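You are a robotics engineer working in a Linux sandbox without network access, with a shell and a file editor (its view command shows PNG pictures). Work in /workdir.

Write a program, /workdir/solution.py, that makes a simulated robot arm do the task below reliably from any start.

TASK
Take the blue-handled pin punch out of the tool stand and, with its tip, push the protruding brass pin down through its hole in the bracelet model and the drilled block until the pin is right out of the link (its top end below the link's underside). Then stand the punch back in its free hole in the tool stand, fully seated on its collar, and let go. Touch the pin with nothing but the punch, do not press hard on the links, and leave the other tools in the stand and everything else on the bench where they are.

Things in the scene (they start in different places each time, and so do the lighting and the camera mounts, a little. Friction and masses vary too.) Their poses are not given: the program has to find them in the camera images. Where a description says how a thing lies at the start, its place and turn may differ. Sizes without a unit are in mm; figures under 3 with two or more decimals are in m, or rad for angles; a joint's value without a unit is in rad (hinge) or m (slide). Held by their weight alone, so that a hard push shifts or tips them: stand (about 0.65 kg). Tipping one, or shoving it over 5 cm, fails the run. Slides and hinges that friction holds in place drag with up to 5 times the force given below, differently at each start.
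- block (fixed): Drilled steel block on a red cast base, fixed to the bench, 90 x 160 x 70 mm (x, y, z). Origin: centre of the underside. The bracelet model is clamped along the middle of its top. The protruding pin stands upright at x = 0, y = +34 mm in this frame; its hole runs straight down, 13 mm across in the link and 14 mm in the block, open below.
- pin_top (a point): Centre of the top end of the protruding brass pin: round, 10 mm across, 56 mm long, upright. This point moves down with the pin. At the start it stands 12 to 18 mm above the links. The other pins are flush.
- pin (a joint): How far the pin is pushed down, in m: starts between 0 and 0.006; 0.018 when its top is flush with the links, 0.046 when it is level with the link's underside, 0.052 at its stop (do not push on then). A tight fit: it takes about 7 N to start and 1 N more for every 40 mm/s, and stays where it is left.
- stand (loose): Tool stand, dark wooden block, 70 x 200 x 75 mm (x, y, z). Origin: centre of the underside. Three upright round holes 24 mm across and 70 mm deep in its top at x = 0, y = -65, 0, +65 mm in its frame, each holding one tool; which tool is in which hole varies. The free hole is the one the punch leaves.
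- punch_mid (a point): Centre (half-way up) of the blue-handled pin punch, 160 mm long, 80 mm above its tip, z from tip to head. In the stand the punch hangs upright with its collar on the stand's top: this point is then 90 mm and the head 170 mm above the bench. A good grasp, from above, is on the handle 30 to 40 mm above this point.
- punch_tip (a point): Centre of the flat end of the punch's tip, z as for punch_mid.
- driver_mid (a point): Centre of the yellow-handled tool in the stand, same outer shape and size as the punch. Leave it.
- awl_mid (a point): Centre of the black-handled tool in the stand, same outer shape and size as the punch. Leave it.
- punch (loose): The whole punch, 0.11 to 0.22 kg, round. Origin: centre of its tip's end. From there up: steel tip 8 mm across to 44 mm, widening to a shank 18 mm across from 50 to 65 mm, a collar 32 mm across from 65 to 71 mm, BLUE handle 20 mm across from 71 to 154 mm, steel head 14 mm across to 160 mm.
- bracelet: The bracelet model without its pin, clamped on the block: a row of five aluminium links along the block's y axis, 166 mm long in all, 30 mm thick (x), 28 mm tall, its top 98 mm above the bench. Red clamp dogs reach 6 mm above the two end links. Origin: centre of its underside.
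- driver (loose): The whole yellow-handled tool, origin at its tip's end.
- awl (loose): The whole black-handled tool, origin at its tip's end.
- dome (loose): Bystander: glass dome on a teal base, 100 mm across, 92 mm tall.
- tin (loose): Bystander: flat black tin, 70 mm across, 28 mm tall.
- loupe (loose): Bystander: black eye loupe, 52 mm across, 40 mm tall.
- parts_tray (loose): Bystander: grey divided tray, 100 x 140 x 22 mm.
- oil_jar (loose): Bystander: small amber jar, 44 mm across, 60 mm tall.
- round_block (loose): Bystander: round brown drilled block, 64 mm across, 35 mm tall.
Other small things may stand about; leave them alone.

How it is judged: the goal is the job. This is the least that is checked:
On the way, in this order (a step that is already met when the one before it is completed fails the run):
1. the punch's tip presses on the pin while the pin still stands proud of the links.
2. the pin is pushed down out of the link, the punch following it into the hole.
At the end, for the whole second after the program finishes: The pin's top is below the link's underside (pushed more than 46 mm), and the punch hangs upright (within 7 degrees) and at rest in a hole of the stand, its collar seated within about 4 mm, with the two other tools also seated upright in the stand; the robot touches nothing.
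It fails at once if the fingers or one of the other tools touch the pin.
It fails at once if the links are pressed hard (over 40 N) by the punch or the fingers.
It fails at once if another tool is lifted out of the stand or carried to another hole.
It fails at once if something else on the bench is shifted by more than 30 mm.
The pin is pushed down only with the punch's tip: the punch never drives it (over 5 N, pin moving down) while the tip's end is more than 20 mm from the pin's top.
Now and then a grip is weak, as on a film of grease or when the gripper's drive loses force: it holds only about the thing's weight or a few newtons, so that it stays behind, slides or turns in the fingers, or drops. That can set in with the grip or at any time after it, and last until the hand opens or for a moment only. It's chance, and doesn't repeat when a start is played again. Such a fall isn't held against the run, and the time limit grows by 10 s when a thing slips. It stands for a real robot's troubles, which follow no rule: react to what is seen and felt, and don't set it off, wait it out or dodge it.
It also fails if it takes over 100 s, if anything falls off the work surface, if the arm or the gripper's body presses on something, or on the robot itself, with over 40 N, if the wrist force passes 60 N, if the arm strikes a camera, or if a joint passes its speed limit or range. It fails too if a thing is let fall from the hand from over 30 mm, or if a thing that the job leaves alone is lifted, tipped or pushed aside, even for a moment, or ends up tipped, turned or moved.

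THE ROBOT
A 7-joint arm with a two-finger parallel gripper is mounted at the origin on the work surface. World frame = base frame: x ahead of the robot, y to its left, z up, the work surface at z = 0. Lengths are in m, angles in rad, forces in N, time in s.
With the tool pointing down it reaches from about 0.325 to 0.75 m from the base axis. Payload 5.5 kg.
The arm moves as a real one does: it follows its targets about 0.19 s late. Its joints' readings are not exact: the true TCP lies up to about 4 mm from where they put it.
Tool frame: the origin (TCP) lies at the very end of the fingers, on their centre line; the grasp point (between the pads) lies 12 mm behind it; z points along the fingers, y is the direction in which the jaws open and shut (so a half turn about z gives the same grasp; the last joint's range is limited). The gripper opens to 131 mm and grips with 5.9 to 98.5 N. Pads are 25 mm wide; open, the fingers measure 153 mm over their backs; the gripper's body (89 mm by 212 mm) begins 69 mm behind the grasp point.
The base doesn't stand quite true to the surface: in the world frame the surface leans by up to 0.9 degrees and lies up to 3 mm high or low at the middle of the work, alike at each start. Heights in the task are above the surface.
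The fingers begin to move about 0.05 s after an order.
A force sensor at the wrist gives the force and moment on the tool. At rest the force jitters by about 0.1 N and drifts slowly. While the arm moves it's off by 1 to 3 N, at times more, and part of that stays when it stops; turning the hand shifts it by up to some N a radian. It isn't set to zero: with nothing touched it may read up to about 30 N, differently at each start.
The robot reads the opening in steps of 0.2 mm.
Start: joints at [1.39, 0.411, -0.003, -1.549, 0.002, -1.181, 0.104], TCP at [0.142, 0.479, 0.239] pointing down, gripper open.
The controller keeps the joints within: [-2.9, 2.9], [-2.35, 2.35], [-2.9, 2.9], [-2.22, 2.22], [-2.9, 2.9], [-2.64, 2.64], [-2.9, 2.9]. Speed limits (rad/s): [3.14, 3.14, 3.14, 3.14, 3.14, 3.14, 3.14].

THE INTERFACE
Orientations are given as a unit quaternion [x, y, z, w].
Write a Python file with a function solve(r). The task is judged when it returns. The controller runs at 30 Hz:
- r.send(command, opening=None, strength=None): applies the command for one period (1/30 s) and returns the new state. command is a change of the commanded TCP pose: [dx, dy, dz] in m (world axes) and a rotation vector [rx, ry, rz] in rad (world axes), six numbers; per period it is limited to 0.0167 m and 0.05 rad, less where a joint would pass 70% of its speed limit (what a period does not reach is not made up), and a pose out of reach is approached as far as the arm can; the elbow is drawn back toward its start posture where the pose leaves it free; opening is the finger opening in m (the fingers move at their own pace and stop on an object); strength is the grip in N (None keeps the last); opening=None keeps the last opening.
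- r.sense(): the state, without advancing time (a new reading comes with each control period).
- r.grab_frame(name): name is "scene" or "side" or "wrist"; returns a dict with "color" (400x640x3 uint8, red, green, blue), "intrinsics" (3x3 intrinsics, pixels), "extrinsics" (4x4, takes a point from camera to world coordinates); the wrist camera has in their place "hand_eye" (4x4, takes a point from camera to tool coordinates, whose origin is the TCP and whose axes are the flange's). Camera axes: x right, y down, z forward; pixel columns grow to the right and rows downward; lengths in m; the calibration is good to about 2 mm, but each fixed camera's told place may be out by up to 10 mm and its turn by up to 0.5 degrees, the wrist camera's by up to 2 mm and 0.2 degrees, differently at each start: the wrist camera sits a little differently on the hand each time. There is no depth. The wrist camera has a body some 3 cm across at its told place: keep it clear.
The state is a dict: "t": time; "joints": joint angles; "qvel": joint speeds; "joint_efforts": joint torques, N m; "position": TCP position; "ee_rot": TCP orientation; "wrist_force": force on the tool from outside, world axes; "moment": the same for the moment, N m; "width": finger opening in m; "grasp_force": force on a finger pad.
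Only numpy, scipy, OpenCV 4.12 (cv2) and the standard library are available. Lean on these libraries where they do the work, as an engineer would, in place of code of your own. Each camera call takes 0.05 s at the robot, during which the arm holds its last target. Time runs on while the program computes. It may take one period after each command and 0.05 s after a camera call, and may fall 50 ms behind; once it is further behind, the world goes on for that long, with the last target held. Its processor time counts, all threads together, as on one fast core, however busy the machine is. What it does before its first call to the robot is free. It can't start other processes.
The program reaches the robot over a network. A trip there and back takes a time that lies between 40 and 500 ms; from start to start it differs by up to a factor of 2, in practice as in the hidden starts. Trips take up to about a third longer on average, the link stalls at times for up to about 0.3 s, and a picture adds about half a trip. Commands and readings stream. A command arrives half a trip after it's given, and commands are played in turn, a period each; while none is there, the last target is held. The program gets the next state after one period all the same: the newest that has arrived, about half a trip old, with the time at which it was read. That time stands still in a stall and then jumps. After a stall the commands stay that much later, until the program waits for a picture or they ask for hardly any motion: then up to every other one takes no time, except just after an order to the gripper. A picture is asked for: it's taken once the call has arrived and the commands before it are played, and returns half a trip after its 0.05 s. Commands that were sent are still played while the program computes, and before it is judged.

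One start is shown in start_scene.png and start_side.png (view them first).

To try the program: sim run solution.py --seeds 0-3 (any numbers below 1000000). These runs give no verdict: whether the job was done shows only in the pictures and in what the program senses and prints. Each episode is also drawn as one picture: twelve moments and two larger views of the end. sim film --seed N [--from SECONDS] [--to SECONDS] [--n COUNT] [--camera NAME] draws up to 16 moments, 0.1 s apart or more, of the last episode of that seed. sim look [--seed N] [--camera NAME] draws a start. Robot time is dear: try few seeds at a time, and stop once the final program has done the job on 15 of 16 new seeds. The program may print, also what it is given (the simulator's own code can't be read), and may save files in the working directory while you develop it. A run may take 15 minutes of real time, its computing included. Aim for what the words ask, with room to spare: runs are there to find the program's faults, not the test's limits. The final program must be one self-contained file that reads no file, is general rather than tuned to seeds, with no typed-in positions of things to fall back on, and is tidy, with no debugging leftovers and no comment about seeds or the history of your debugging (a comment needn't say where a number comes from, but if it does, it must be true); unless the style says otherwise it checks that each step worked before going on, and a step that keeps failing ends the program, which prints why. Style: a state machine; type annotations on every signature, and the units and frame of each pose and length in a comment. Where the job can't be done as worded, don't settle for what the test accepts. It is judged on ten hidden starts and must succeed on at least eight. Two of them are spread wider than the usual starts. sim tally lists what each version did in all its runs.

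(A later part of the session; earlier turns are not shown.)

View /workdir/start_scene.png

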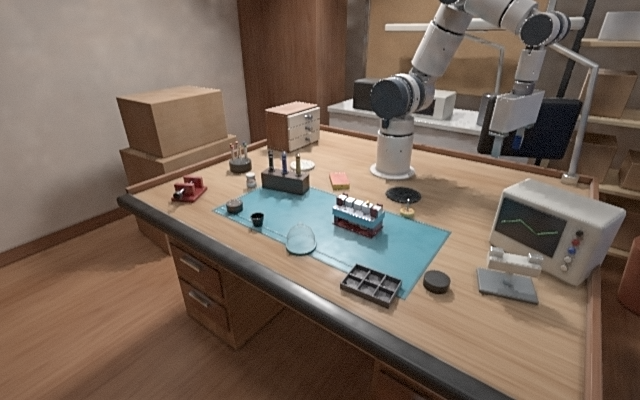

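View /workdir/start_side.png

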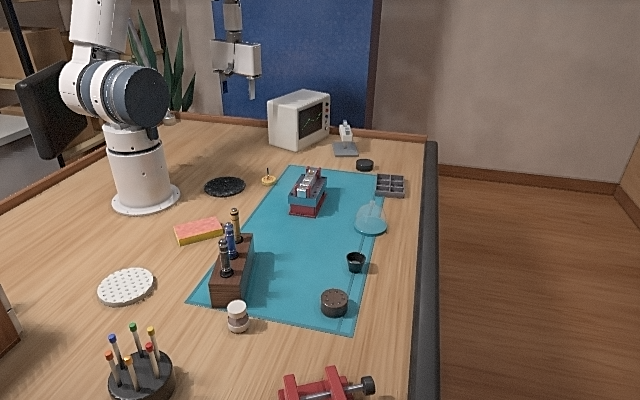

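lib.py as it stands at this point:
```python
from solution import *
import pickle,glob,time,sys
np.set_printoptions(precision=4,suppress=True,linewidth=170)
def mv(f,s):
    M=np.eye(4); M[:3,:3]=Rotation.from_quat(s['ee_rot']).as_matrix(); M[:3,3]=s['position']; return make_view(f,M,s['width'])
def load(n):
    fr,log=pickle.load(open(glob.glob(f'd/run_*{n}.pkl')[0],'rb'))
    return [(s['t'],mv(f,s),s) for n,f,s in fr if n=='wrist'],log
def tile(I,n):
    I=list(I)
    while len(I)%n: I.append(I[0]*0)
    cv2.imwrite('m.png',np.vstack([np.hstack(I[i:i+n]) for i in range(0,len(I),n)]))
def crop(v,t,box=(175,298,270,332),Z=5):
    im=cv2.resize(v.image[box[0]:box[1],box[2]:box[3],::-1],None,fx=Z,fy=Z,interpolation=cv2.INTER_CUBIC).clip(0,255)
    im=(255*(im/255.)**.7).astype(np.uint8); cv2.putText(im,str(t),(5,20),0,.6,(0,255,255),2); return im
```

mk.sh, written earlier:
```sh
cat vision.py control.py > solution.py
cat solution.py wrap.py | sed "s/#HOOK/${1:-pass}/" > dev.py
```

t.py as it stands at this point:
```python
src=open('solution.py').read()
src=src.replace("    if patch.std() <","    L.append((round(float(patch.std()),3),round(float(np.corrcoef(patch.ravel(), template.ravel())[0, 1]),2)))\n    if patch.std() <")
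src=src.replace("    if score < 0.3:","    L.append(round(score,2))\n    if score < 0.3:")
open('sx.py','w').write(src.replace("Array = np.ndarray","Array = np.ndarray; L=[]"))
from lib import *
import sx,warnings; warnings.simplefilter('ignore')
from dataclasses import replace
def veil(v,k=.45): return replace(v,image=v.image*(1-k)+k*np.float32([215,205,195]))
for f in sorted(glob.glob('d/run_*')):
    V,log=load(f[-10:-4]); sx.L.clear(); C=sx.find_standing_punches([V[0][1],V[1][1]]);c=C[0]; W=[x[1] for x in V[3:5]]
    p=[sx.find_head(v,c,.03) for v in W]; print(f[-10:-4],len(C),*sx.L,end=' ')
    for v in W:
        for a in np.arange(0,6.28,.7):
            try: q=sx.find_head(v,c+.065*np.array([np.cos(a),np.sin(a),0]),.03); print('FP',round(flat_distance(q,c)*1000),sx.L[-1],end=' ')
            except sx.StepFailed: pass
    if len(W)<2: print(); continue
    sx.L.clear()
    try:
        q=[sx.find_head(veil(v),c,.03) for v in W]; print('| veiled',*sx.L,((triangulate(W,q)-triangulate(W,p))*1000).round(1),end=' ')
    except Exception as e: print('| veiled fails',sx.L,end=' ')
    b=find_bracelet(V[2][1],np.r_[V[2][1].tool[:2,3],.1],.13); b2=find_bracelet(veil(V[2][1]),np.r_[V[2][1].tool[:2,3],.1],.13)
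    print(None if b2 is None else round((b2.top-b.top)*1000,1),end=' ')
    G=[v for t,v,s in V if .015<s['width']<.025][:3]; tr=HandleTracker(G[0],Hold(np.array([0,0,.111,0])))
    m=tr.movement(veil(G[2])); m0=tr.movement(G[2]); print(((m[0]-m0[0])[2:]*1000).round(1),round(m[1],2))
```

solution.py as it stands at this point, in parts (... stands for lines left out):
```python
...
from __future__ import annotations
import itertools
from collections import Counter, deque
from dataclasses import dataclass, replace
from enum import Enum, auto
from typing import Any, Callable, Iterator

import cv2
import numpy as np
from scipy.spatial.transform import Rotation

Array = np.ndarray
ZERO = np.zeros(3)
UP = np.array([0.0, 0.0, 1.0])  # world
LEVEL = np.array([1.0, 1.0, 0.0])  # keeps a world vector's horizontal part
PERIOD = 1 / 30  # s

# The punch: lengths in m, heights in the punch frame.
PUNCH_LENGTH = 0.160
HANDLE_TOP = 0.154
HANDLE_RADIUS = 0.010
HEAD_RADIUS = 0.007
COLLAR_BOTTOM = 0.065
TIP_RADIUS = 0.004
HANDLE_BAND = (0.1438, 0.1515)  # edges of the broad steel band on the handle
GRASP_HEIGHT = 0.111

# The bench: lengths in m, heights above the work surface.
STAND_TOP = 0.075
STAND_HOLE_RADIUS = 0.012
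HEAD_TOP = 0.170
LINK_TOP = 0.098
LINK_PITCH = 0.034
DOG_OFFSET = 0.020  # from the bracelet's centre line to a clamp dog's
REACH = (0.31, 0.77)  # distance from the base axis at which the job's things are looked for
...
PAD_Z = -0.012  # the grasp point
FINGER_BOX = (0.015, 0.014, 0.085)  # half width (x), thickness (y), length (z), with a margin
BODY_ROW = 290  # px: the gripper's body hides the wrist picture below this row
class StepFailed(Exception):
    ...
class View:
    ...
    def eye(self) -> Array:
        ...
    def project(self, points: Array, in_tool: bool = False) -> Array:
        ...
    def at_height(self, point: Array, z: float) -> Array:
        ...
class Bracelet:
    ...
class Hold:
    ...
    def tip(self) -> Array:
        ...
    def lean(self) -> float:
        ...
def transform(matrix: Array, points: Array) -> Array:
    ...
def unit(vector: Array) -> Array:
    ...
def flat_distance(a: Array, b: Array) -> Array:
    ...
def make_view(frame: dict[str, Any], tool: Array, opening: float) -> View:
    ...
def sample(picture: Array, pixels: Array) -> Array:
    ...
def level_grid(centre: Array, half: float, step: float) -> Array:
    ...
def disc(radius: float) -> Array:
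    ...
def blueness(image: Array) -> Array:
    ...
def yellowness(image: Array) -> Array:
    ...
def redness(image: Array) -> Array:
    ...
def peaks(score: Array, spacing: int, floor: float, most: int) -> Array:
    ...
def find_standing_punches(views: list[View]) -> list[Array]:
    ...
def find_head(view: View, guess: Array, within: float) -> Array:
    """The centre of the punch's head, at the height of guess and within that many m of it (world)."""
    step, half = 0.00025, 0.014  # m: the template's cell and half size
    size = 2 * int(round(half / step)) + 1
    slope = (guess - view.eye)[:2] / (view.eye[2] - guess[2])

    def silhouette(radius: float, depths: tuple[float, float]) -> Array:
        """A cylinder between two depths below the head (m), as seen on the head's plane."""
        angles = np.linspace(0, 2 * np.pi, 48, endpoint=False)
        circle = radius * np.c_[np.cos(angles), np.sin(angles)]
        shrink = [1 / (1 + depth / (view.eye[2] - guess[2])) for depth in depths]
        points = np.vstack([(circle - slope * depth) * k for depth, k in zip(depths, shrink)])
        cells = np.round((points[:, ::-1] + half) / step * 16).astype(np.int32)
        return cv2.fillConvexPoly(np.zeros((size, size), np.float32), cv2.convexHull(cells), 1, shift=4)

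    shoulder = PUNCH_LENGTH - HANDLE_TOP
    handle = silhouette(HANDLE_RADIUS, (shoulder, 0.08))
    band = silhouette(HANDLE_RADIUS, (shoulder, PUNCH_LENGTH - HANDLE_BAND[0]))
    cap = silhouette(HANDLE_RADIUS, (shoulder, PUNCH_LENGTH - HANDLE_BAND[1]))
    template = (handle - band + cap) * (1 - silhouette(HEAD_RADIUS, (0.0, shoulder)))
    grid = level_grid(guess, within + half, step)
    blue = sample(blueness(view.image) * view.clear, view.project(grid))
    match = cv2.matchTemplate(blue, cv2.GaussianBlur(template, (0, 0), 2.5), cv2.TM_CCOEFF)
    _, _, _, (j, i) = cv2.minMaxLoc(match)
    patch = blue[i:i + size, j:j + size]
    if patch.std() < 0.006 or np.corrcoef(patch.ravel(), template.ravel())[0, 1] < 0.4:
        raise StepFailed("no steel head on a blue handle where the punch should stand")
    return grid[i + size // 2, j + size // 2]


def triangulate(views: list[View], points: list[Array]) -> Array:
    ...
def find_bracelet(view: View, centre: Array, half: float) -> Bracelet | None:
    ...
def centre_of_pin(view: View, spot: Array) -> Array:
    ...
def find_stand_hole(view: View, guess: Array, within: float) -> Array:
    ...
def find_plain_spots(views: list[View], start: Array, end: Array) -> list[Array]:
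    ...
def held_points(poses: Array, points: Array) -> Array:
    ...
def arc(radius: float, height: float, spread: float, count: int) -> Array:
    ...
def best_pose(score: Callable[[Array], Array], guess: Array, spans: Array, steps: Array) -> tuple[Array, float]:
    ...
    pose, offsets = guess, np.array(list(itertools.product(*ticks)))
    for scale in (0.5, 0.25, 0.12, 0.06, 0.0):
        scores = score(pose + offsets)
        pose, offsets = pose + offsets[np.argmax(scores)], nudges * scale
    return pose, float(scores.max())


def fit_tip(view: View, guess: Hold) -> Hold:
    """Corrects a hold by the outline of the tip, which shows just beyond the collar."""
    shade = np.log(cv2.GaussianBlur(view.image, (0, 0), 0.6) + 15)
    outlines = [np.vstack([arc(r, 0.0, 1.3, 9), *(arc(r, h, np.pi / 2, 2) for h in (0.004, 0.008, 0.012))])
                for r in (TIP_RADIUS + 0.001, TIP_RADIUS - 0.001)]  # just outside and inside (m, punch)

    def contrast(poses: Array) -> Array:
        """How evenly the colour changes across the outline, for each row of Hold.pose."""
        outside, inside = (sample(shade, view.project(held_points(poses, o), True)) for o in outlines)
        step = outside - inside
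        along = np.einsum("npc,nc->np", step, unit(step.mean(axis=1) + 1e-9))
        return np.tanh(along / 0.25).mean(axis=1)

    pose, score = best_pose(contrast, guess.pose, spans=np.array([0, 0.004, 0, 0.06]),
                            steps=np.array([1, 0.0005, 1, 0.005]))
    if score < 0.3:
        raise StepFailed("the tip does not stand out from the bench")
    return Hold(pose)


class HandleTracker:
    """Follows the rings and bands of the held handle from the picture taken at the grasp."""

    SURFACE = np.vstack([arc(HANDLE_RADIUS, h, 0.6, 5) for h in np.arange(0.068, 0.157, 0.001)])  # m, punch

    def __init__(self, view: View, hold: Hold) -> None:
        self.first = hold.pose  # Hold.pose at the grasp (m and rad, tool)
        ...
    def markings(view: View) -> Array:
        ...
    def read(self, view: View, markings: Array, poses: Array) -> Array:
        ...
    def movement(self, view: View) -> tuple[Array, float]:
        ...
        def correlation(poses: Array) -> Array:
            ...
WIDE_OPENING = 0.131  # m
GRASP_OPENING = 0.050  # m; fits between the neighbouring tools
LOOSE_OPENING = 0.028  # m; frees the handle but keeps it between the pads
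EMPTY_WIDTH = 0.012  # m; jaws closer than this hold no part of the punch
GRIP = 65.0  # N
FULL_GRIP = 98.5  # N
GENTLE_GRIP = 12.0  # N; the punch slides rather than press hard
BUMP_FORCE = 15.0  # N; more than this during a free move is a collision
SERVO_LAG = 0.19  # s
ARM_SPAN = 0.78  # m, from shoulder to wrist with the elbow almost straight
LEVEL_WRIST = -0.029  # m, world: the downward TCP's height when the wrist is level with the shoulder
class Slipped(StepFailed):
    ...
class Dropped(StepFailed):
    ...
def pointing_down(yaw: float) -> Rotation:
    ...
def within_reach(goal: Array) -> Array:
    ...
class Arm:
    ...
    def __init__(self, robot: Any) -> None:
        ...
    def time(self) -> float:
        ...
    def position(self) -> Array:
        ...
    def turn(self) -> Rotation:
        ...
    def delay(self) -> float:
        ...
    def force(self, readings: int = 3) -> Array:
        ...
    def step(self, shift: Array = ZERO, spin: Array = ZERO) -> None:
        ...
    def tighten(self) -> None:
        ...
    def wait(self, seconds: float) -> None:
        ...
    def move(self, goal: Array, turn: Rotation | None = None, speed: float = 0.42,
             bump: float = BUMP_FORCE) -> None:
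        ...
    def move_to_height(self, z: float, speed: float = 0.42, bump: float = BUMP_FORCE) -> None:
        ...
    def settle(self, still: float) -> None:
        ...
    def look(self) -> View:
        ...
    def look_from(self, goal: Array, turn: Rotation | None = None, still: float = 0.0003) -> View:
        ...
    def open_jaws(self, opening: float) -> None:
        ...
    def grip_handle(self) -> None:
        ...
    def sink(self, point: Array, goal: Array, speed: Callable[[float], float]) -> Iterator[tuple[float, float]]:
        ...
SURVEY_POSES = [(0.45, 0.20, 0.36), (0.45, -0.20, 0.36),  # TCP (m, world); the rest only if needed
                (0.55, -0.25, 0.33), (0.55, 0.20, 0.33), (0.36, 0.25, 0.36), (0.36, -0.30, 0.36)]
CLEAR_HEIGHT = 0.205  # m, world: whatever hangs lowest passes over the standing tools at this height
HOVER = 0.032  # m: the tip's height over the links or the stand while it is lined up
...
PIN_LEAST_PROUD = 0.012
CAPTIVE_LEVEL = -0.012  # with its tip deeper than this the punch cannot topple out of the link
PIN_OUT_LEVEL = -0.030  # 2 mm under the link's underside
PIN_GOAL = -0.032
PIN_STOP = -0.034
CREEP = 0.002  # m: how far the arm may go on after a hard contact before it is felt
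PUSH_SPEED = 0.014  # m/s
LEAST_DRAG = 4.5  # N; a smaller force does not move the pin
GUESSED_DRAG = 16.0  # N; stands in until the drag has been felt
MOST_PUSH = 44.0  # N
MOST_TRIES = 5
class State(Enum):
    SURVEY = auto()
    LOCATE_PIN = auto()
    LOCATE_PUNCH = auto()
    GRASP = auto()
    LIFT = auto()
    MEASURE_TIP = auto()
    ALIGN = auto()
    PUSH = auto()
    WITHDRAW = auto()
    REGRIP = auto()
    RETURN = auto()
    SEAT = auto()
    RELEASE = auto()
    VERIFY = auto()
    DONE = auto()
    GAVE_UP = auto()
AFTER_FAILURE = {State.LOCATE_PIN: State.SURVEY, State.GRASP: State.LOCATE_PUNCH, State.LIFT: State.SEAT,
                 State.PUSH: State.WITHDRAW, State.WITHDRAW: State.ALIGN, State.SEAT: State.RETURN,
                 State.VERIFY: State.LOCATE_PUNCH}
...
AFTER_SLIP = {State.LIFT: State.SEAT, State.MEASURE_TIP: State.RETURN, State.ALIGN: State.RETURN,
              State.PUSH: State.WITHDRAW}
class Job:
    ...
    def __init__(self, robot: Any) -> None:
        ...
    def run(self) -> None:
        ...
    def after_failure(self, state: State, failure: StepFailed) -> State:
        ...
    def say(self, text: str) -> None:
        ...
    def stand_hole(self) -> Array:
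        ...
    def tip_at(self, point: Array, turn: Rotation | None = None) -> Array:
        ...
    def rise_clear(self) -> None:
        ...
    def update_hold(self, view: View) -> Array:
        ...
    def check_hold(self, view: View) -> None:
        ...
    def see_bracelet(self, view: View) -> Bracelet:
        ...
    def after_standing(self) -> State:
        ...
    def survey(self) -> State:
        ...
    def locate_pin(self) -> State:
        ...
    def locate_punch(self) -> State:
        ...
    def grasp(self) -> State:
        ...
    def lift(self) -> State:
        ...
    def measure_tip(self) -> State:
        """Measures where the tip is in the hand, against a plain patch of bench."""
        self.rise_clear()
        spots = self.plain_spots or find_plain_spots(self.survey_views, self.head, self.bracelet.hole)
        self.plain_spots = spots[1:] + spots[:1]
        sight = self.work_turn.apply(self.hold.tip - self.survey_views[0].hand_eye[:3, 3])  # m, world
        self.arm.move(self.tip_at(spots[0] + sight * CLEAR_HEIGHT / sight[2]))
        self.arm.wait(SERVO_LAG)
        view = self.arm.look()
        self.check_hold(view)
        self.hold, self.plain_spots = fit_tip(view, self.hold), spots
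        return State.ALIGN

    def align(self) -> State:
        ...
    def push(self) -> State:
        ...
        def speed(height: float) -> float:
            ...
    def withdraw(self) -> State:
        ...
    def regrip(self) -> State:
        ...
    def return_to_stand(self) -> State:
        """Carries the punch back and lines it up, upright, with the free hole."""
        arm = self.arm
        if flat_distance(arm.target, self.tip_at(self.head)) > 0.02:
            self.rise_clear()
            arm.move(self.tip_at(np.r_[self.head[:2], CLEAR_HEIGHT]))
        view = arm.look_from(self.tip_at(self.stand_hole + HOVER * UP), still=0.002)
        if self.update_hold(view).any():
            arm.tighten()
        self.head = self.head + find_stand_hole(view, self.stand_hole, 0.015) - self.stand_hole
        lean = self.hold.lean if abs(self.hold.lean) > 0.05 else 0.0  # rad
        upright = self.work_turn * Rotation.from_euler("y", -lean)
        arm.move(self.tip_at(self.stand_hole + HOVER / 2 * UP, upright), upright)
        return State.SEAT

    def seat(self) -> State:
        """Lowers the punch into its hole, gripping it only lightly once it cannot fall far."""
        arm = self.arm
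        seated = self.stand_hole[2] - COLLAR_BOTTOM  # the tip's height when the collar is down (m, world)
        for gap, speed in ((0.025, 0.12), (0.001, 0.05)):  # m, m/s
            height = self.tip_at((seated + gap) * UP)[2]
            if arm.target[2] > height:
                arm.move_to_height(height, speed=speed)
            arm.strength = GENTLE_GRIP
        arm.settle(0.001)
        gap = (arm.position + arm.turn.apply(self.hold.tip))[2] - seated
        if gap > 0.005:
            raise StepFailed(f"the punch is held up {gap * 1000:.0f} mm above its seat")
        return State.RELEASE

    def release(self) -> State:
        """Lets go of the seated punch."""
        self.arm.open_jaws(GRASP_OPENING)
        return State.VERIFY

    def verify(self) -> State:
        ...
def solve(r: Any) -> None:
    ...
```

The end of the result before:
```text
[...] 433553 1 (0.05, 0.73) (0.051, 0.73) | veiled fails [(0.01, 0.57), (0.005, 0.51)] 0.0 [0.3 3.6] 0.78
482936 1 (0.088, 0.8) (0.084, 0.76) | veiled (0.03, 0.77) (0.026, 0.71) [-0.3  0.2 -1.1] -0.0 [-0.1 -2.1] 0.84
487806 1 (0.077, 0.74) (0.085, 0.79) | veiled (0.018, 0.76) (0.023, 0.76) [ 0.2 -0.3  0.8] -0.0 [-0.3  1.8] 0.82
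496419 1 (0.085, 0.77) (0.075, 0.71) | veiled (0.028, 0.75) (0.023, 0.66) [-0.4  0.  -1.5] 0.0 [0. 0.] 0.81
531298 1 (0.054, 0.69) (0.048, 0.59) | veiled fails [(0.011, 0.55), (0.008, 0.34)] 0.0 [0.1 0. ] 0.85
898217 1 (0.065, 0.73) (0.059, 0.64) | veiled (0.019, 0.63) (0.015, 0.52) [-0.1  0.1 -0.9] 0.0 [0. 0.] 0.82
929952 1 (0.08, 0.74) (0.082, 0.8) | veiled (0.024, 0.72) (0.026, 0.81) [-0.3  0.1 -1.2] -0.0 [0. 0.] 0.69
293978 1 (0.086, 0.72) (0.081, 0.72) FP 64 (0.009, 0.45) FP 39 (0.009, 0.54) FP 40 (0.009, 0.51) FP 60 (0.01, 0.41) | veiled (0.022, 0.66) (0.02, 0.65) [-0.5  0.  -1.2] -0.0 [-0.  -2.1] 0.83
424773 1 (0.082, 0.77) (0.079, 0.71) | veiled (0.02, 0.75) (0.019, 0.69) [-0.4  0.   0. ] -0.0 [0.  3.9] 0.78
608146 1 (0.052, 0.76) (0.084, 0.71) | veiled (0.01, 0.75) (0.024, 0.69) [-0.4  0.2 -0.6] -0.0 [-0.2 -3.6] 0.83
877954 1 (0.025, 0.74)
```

```bash
cd /workdir; sed -i 's/patch.std() < 0.006 /patch.std() < 0.013 /' vision.py; sh mk.sh; awk 'length>120' solution.py; md5sum solution.py; cat > f.sh <<'E'
grep -v "  \(SURVEY\|LOCATE_PIN\|LOCATE_PUNCH\|GRASP\|LIFT\|MEASURE_TIP\|ALIGN\|PUSH\|WITHDRAW\|RETURN\|SEAT\|RELEASE\|VERIFY\)$\|printed:"
E
sim run solution.py --seeds 106 | sh f.sh; sim run solution.py --seeds 200-207 | sh f.sh
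```

```text
f641779004cc5b945821a5ff7ca9c9d8  solution.py
seed 106: ran (48.53 s, 0.11 s of it while the program computed)
  peaks (forces smoothed over 0.04 s; joint_speed as a share of its limit): {'wrist_N': 8.27, 'joint_speed': 0.29}
     36.7 s  the pin is down to -32 mm from the links' top
     47.1 s  DONE
seed 106 drawn, picture: /workdir/pics/film_32_106.png
1 run
seed 200: ran (46.38 s, 0.34 s of it while the program computed)
  peaks (forces smoothed over 0.04 s; joint_speed as a share of its limit): {'wrist_N': 9.98, 'joint_speed': 0.29}
     34.9 s  the pin is down to -32 mm from the links' top
     45.0 s  DONE
seed 201: ran (52.8 s, 0.33 s of it while the program computed)
  peaks (forces smoothed over 0.04 s; joint_speed as a share of its limit): {'wrist_N': 10.24, 'joint_speed': 0.29}
     40.3 s  the pin is down to -32 mm from the links' top
     51.3 s  DONE
seed 202: ran (46.14 s, 0.2 s of it while the program computed)
  peaks (forces smoothed over 0.04 s; joint_speed as a share of its limit): {'wrist_N': 24.64, 'joint_speed': 0.29}
     35.0 s  the pin is down to -32 mm from the links' top
     44.8 s  DONE
seed 203: ran (57.53 s, 0.23 s of it while the program computed)
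  peaks (forces smoothed over 0.04 s; joint_speed as a share of its limit): {'wrist_N': 10.58, 'joint_speed': 0.29}
     21.1 s  LIFT failed: the grip has fallen to 26 N
     45.8 s  the pin is down to -33 mm from the links' top
     56.1 s  DONE
seed 204: ran (48.47 s, 0.2 s of it while the program computed)
  peaks (forces smoothed over 0.04 s; joint_speed as a share of its limit): {'wrist_N': 11.31, 'joint_speed': 0.32}
     36.9 s  the pin is down to -32 mm from the links' top
     47.0 s  DONE
seed 205: ran (47.23 s, 0.2 s of it while the program computed)
  peaks (forces smoothed over 0.04 s; joint_speed as a share of its limit): {'wrist_N': 11.15, 'joint_speed': 0.37}
     35.6 s  the pin is down to -32 mm from the links' top
     45.8 s  DONE
seed 206: ran (47.7 s, 0.13 s of it while the program computed)
  peaks (forces smoothed over 0.04 s; joint_speed as a share of its limit): {'wrist_N': 11.21, 'joint_speed': 0.29}
     36.5 s  the pin is down to -32 mm from the links' top
     46.3 s  DONE
seed 207: stopped at 39.12 s: the force at the wrist passed 60 N (39.12 s, 0.32 s of it while the program computed)
  peaks (forces smoothed over 0.04 s; joint_speed as a share of its limit): {'wrist_N': 64.29, 'joint_speed': 0.29}
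     31.8 s  PUSH failed: the tip sinks with only 0 N on it
     33.2 s  the pin is down to 12 mm from the links' top
seed 200 drawn, picture: /workdir/pics/film_40_200.png
seed 201 drawn, picture: /workdir/pics/film_40_201.png
seed 202 drawn, picture: /workdir/pics/film_40_202.png
seed 203 drawn, picture: /workdir/pics/film_40_203.png
seed 204 drawn, picture: /workdir/pics/film_40_204.png
seed 205 drawn, picture: /workdir/pics/film_40_205.png
seed 206 drawn, picture: /workdir/pics/film_40_206.png
seed 207 drawn, picture: /workdir/pics/film_40_207.png
8 run
```

```bash
cd /workdir; sim film --seed 207 --from 28 --to 39.1 --n 16 --camera wrist; sim film --seed 207 --from 33 --to 39.1 --n 12 --camera side
```

```text
picture: /workdir/pics/part_0_207.png
picture: /workdir/pics/part_1_207.png
```

View /workdir/pics/part_0_207.png

View /workdir/pics/part_1_207.png

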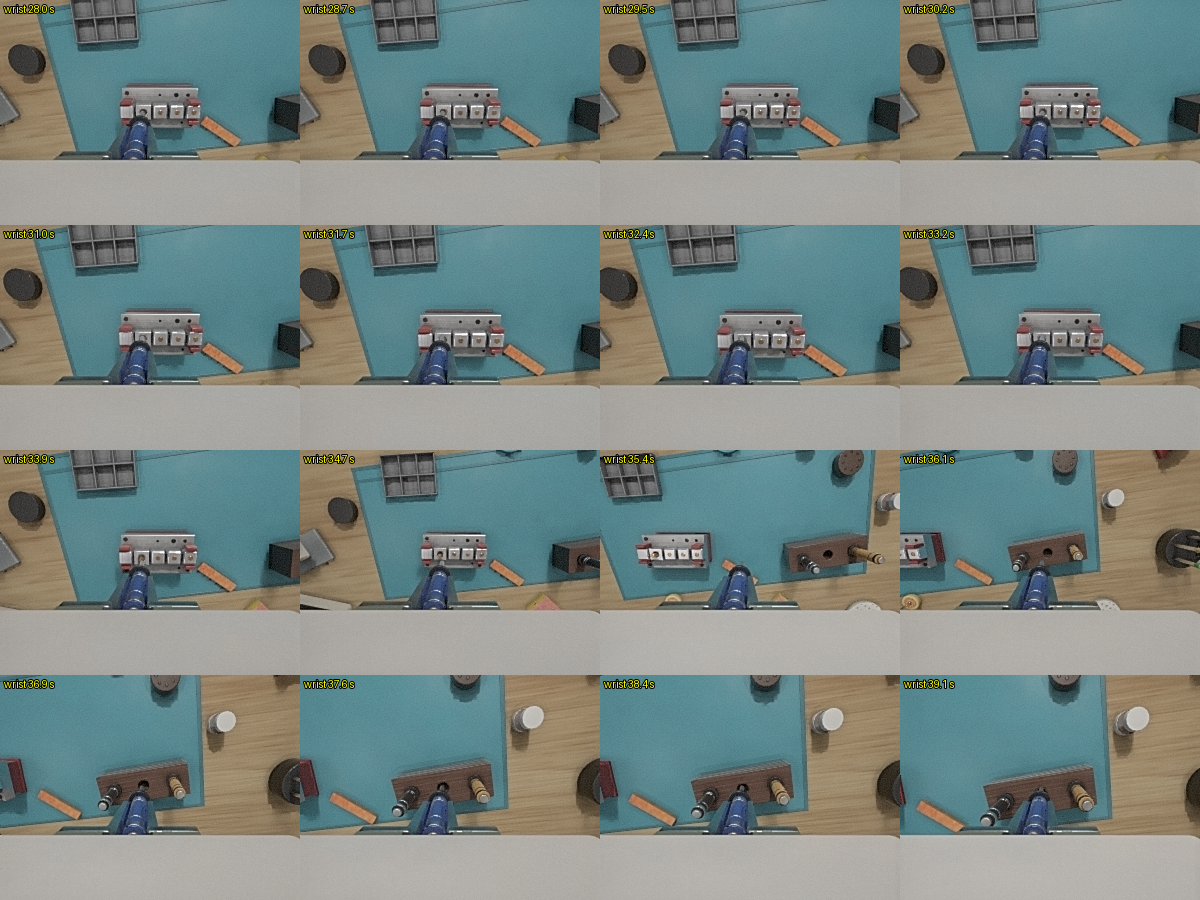

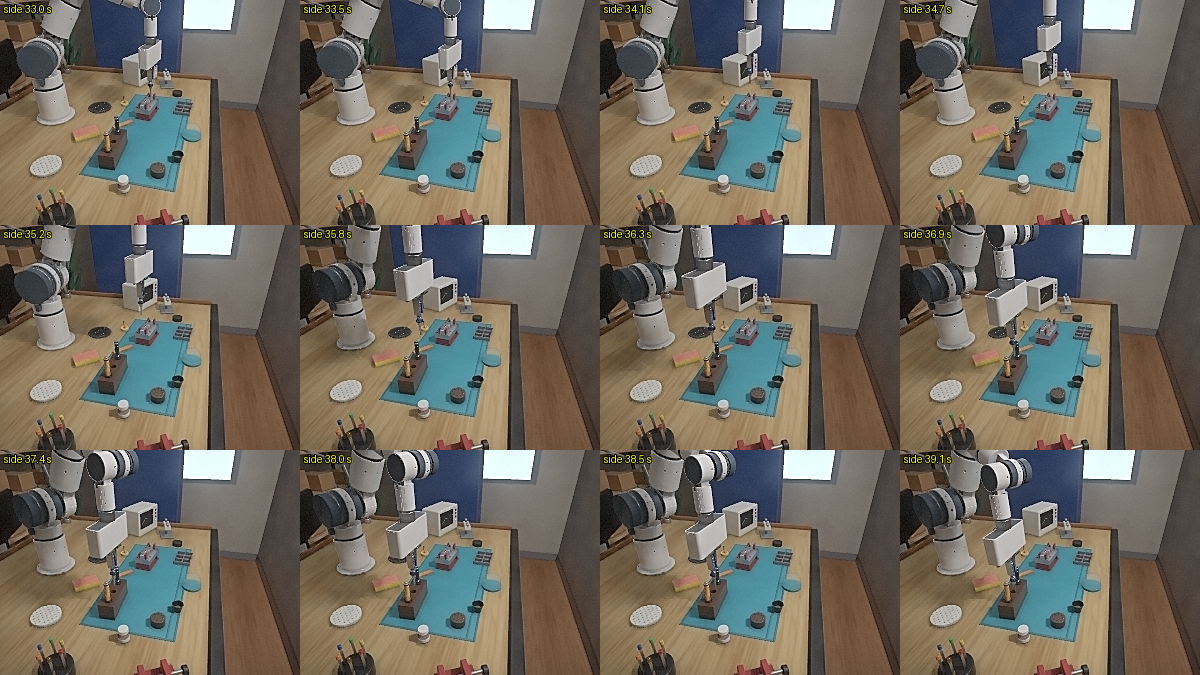

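```bash
cd /workdir; sh mk.sh "Job.seat=lambda s:(print(s.hold,s.hold.tip,s.aim),State.GAVE_UP)[1]"; sim run dev.py --seeds 207; cat > t.py <<'E'
from lib import *
V,log=load(sorted(glob.glob('d/run_*'))[-1][-10:-4])
tile([crop(v,round(t,1),(165,298,262,342),4) for t,v,s in V[5:]]+[crop(V[i][1],i,(150,283,x,x+80),4) for i in(3,4) for x in [int(V[i][1].project(find_standing_punches([V[0][1],V[1][1]])[0])[0])-40]],5)
c=find_standing_punches([V[0][1],V[1][1]])[0];W=[x[1] for x in V[3:5]];p=[find_head(v,c,.03) for v in W];print(p,triangulate(W,p))
for t,v,s in V: print(round(t,1),s['position'],find_bracelet(v,np.array([.55,.2,.098]),.2))
E
python3 t.py
```

View /workdir/m.png

```text
seed 207: ran (39.88 s, 0.33 s of it while the program computed)
  peaks (forces smoothed over 0.04 s; joint_speed as a share of its limit): {'wrist_N': 10.32, 'joint_speed': 0.29}
  printed:
      0.0 s  SURVEY
      5.7 s  LOCATE_PIN
     10.2 s  LOCATE_PUNCH
     17.4 s  GRASP
     20.9 s  LIFT
     21.9 s  MEASURE_TIP
     24.5 s  ALIGN
     29.5 s  PUSH
       DEV rim [ 0.3 -0.4] load 12.0
     31.8 s  PUSH failed: the tip sinks with only 0 N on it
     31.8 s  WITHDRAW
     33.2 s  the pin is down to 12 mm from the links' top
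     33.2 s  RETURN
     38.3 s  SEAT
    Hold(pose=array([ 0.    , -0.0014,  0.1117, -0.0569])) [-0.0064 -0.0014  0.0995] [0.5295 0.1853 0.0991]
     38.3 s  GAVE_UP
    DEV head [ 0.4704 -0.2476  0.1754] hole [0.5284 0.1855 0.0991] along [-0.1162 -0.9932  0.    ] trip 0.2528000000000002
    d/run_1799225232363.pkl
seed 207 drawn, picture: /workdir/pics/film_41_207.png
1 run
[array([ 0.469 , -0.2467,  0.17  ]), array([ 0.468 , -0.2442,  0.17  ])] [ 0.4706 -0.2461  0.1755]
2.8 [0.4518 0.2041 0.3657] Bracelet(hole=array([0.5283, 0.185 , 0.098 ]), along=array([-0.1139, -0.9935, -0.    ]), top=0.10044063385845009, score=0.06071137264370918)
5.7 [ 0.4515 -0.2004  0.3598] Bracelet(hole=array([0.5218, 0.186 , 0.098 ]), along=array([-0.1163, -0.9932,  0.    ]), top=0.09461307699304666, score=0.0589735172688961)
10.2 [0.5214 0.117  0.2056] Bracelet(hole=array([0.5281, 0.1858, 0.098 ]), along=array([-0.1162, -0.9932,  0.    ]), top=0.09905933482140705, score=0.07883348315954208)
14.0 [ 0.4813 -0.2006  0.2056] None
17.4 [ 0.465  -0.2867  0.2056] None
20.9 [ 0.4714 -0.2466  0.1151] None
21.9 [ 0.4705 -0.2463  0.1422] None
24.5 [ 0.5815 -0.0772  0.306 ] Bracelet(hole=array([0.5265, 0.1841, 0.098 ]), along=array([-0.1256, -0.9921,  0.    ]), top=0.09488624764435905, score=0.058037709444761276)
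28.7 [0.5358 0.1831 0.2311] Bracelet(hole=array([0.5292, 0.1854, 0.098 ]), along=array([-0.1165, -0.9932,  0.    ]), top=0.10002708861458565, score=0.07872568815946579)
33.2 [0.5333 0.1804 0.2065] Bracelet(hole=array([0.5289, 0.1856, 0.098 ]), along=array([-0.1173, -0.9931,  0.    ]), top=0.1002167508910054, score=0.07984995096921921)
38.0 [ 0.4771 -0.248   0.2107] None
```

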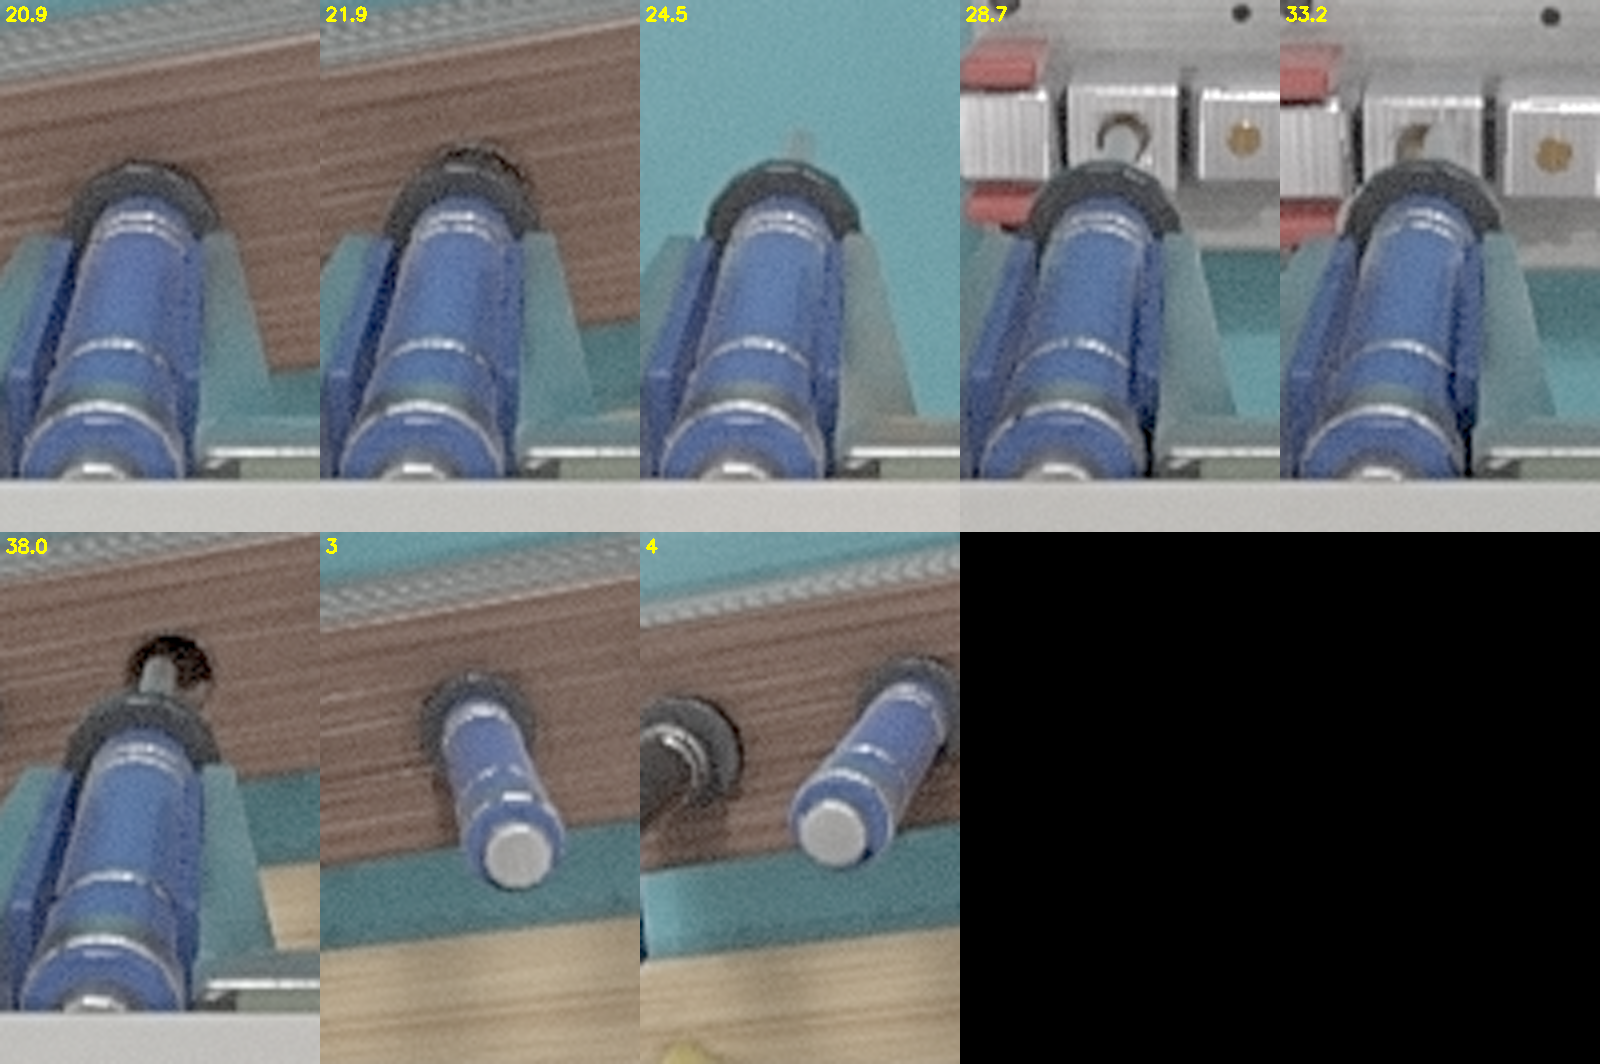

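```bash
cd /workdir; cp solution.py old.py; python3 - <<'E'
s=open('vision.py').read()
def rep(a,b):
    global s
    assert a in s,a; s=s.replace(a,b)
a=s.index('def fit_tip');b=s.index('class HandleTracker')
s=s[:a]+'''def fit_outline(view: View, guess: Hold, outside: Array, inside: Array, spans: Array) -> tuple[Hold, float]:
    """Varies Hold.pose by +- spans until an edge runs between two rows of points (m, punch frame).

    Returns the hold, and how evenly and clearly the colour changes across the edge (0 to 1)."""
    shade = np.log(cv2.GaussianBlur(view.image, (0, 0), 0.6) + 15)
    shade = shade + 1.5 * (shade - shade.mean(axis=-1, keepdims=True))  # steel may differ in tint only

    def contrast(poses: Array) -> Array:
        """The edge's score for each row of Hold.pose."""
        beyond, within = (sample(shade, view.project(held_points(poses, p), True)) for p in (outside, inside))
        step = beyond - within
        along = np.einsum("npc,nc->np", step, unit(step.mean(axis=1) + 1e-9))
        return np.tanh(along / 0.4).mean(axis=1)

    pose, score = best_pose(contrast, guess.pose, spans, steps=np.array([0.0005, 0.0005, 1, 0.005]))
    return Hold(pose), score


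def fit_hold(view: View, guess: Hold) -> Hold:
    """Corrects a hold by the collar's outline, then by the tip, which shows just beyond the collar."""
    rims = [arc(COLLAR_RADIUS + d, COLLAR_BOTTOM + 0.001, 1.25, 21) for d in (0.001, -0.001)]
    by_collar, score = fit_outline(view, guess, *rims, spans=np.array([0.007, 0.004, 0, 0]))
    if score < 0.4:
        raise StepFailed("the collar does not stand out from the bench")
    ends = [np.vstack([arc(r, 0.0, 1.3, 7), *(arc(r, h, np.pi / 2, 2) for h in (0.002, 0.006, 0.010))])
            for r in (TIP_RADIUS + 0.001, TIP_RADIUS - 0.001)]
    by_tip, score = fit_outline(view, by_collar, *ends, spans=np.array([0, 0.001, 0, 0.015]))
    return by_tip if score > 0.2 else by_collar


'''+s[b:]
rep("TIP_RADIUS = 0.004\n","COLLAR_RADIUS = 0.016\nTIP_RADIUS = 0.004\n")
open('vision.py','w').write(s)
s=open('control.py').read()
rep("fit_tip(view","fit_hold(view")
rep('''        for gap, speed in ((0.025''','''        if arm.target[2] > self.tip_at(self.stand_hole)[2]:
            self.enter_stand()
        for gap, speed in ((0.025''')
rep('''    def release(self)''','''    def enter_stand(self) -> None:
        """Creeps the tip past the rim of the stand's hole, and backs off if it lands on the top."""
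        arm, top = self.arm, self.stand_hole[2]

        def speed(height: float) -> float:
            """Creeps (m/s) from just above the height (m, world) of the stand's top."""
            return CREEP / arm.delay if height < top + 0.003 else PUSH_SPEED

        for _, load in arm.sink(self.hold.tip, self.stand_hole - 0.004 * UP, speed):
            if load > 6.0:
                arm.move(self.tip_at(self.stand_hole + HOVER * UP), bump=np.inf)
                raise StepFailed("the tip landed beside the stand's hole")

    def release(self)''')
rep("self.stand_hole + HOVER / 2 * UP, upright), upright)\n","self.stand_hole + 0.01 * UP, upright), upright)\n        arm.wait(arm.delay)\n")
open('control.py','w').write(s)
E
sh mk.sh; cat > t.py <<'E'
src=open('solution.py').read()
src=src.replace("    return Hold(pose), score","    L.append((Hold(pose).tip[:2]*1000,round(score,2)))\n    return Hold(pose), score")
open('sx.py','w').write(src.replace("Array = np.ndarray","Array = np.ndarray; L=[]"))
from lib import *
import sx,old
from dataclasses import replace
def veil(v,k=.45): return replace(v,image=v.image*(1-k)+k*np.float32([215,205,195]))
for f in sorted(glob.glob('d/run_*')):
    V,log=load(f[-10:-4])
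    for t,v,s in V:
        if s['width']<.025 and s['position'][2]>.28:
            h=np.array([0,0,.1115,0]); sx.L.clear(); sx.fit_hold(v,sx.Hold(h)); (c,cs),(p,ps)=sx.L; o=old.fit_tip(v,old.Hold(h)).tip[:2]*1000
            try: w=sx.fit_hold(veil(v),sx.Hold(h)).tip[:2]*1000
            except Exception: w=p+99
            print(f[-10:-4],'tip',p.round(1),ps,'collar-tip',(c-p).round(1),cs,'old-new',(o-p).round(1),'veil',(w-p).round(1),[l[1] for l in sx.L[2:]])
E
python3 t.py
```

```text
029331 tip [0.3 1.2] 0.7 collar-tip [-1.  0.] 0.99 old-new [-0.4  0.1] veil [ 0.1 -0. ] [0.85, 0.37]
245902 tip [0.9 0.4] 0.89 collar-tip [-0.4  0.3] 0.99 old-new [-0.  0.] veil [ 0. -0.] [0.82, 0.52]
252369 tip [-0.1  0.9] 0.85 collar-tip [-0.6  0.2] 1.0 old-new [-0.1 -0.1] veil [ 0.1 -0. ] [0.86, 0.47]
264877 tip [0.5 1.1] 0.83 collar-tip [-1.1 -0.3] 1.0 old-new [-0.  0.] veil [ 0. -0.] [0.87, 0.48]
271617 tip [1.5 0.4] 0.77 collar-tip [-0.4  0.5] 0.97 old-new [0.2 0.2] veil [ 0.1 -0.1] [0.71, 0.4]
423512 tip [ 0.8 -0.6] 0.91 collar-tip [-0.3  0.2] 0.99 old-new [-0.1 -0. ] veil [0. 0.] [0.86, 0.55]
424856 tip [2.4 0.1] 0.78 collar-tip [-0.5 -0.1] 0.99 old-new [0.4 0.1] veil [ 0.  -0.1] [0.84, 0.39]
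426008 tip [-0.7  0.1] 0.71 collar-tip [0.7 0. ] 0.97 old-new [0.1 0.1] veil [-0.1  0. ] [0.72, 0.35]
433553 tip [1.  1.4] 0.64 collar-tip [-0.3 -0.1] 0.98 old-new [-0.2  0. ] veil [0. 0.] [0.74, 0.31]
482936 tip [ 1.1 -0. ] 0.58 collar-tip [-0.9  0. ] 0.98 old-new [-0.3 -0.3] veil [-0.  0.] [0.75, 0.31]
487806 tip [1.2 1.4] 0.79 collar-tip [-0.7 -0.3] 0.99 old-new [-0.3 -0. ] veil [-0.1 -0.1] [0.82, 0.42]
496419 tip [-0.3  0.4] 0.57 collar-tip [0.1 0.5] 0.96 old-new [-0.1 -0. ] veil [ 0.1 -0. ] [0.66, 0.29]
531298 tip [2.  1.9] 0.72 collar-tip [-1.3 -0.1] 0.99 old-new [0.  0.1] veil [ 0.  -0.1] [0.8, 0.34]
531298 tip [0.5 1.7] 0.75 collar-tip [-1. -0.] 0.99 old-new [-0.  -0.1] veil [-0.  -0.2] [0.8, 0.36]
898217 tip [0.3 0.1] 0.7 collar-tip [-0.2 -0.4] 0.97 old-new [0.1 0. ] veil [0.  0.1] [0.73, 0.33]
929952 tip [ 0.8 -1.4] 0.55 collar-tip [-0.3  0.3] 0.98 old-new [ 0.1 -0.1] veil [-0.5 -0.2] [0.69, 0.25]
293978 tip [-0.9  0.9] 0.87 collar-tip [-0.1 -0.3] 0.99 old-new [-0.2  0. ] veil [ 0. -0.] [0.82, 0.44]
424773 tip [2.1 0.5] 0.84 collar-tip [-0.4  0.2] 0.99 old-new [0. 0.] veil [0. 0.] [0.83, 0.48]
424773 tip [2.5 0.7] 0.81 collar-tip [-0.8  0. ] 0.99 old-new [ 0.1 -0.1] veil [-0.1  0. ] [0.84, 0.47]
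608146 tip [-0.1 -0.4] 0.74 collar-tip [-0.9 -0.5] 0.98 old-new [-0.1 -0.1] veil [-0.  0.] [0.76, 0.38]
608146 tip [ 0.4 -0.3] 0.67 collar-tip [-1.  -0.7] 0.99 old-new [-0.1 -0.1] veil [-0.1  0. ] [0.78, 0.34]
232363 tip [-0.1 -0.8] 0.41 collar-tip [0.6 0.2] 0.97 old-new [-6.1 -1. ] veil [0.3 0.2] [0.71, 0.19]
```

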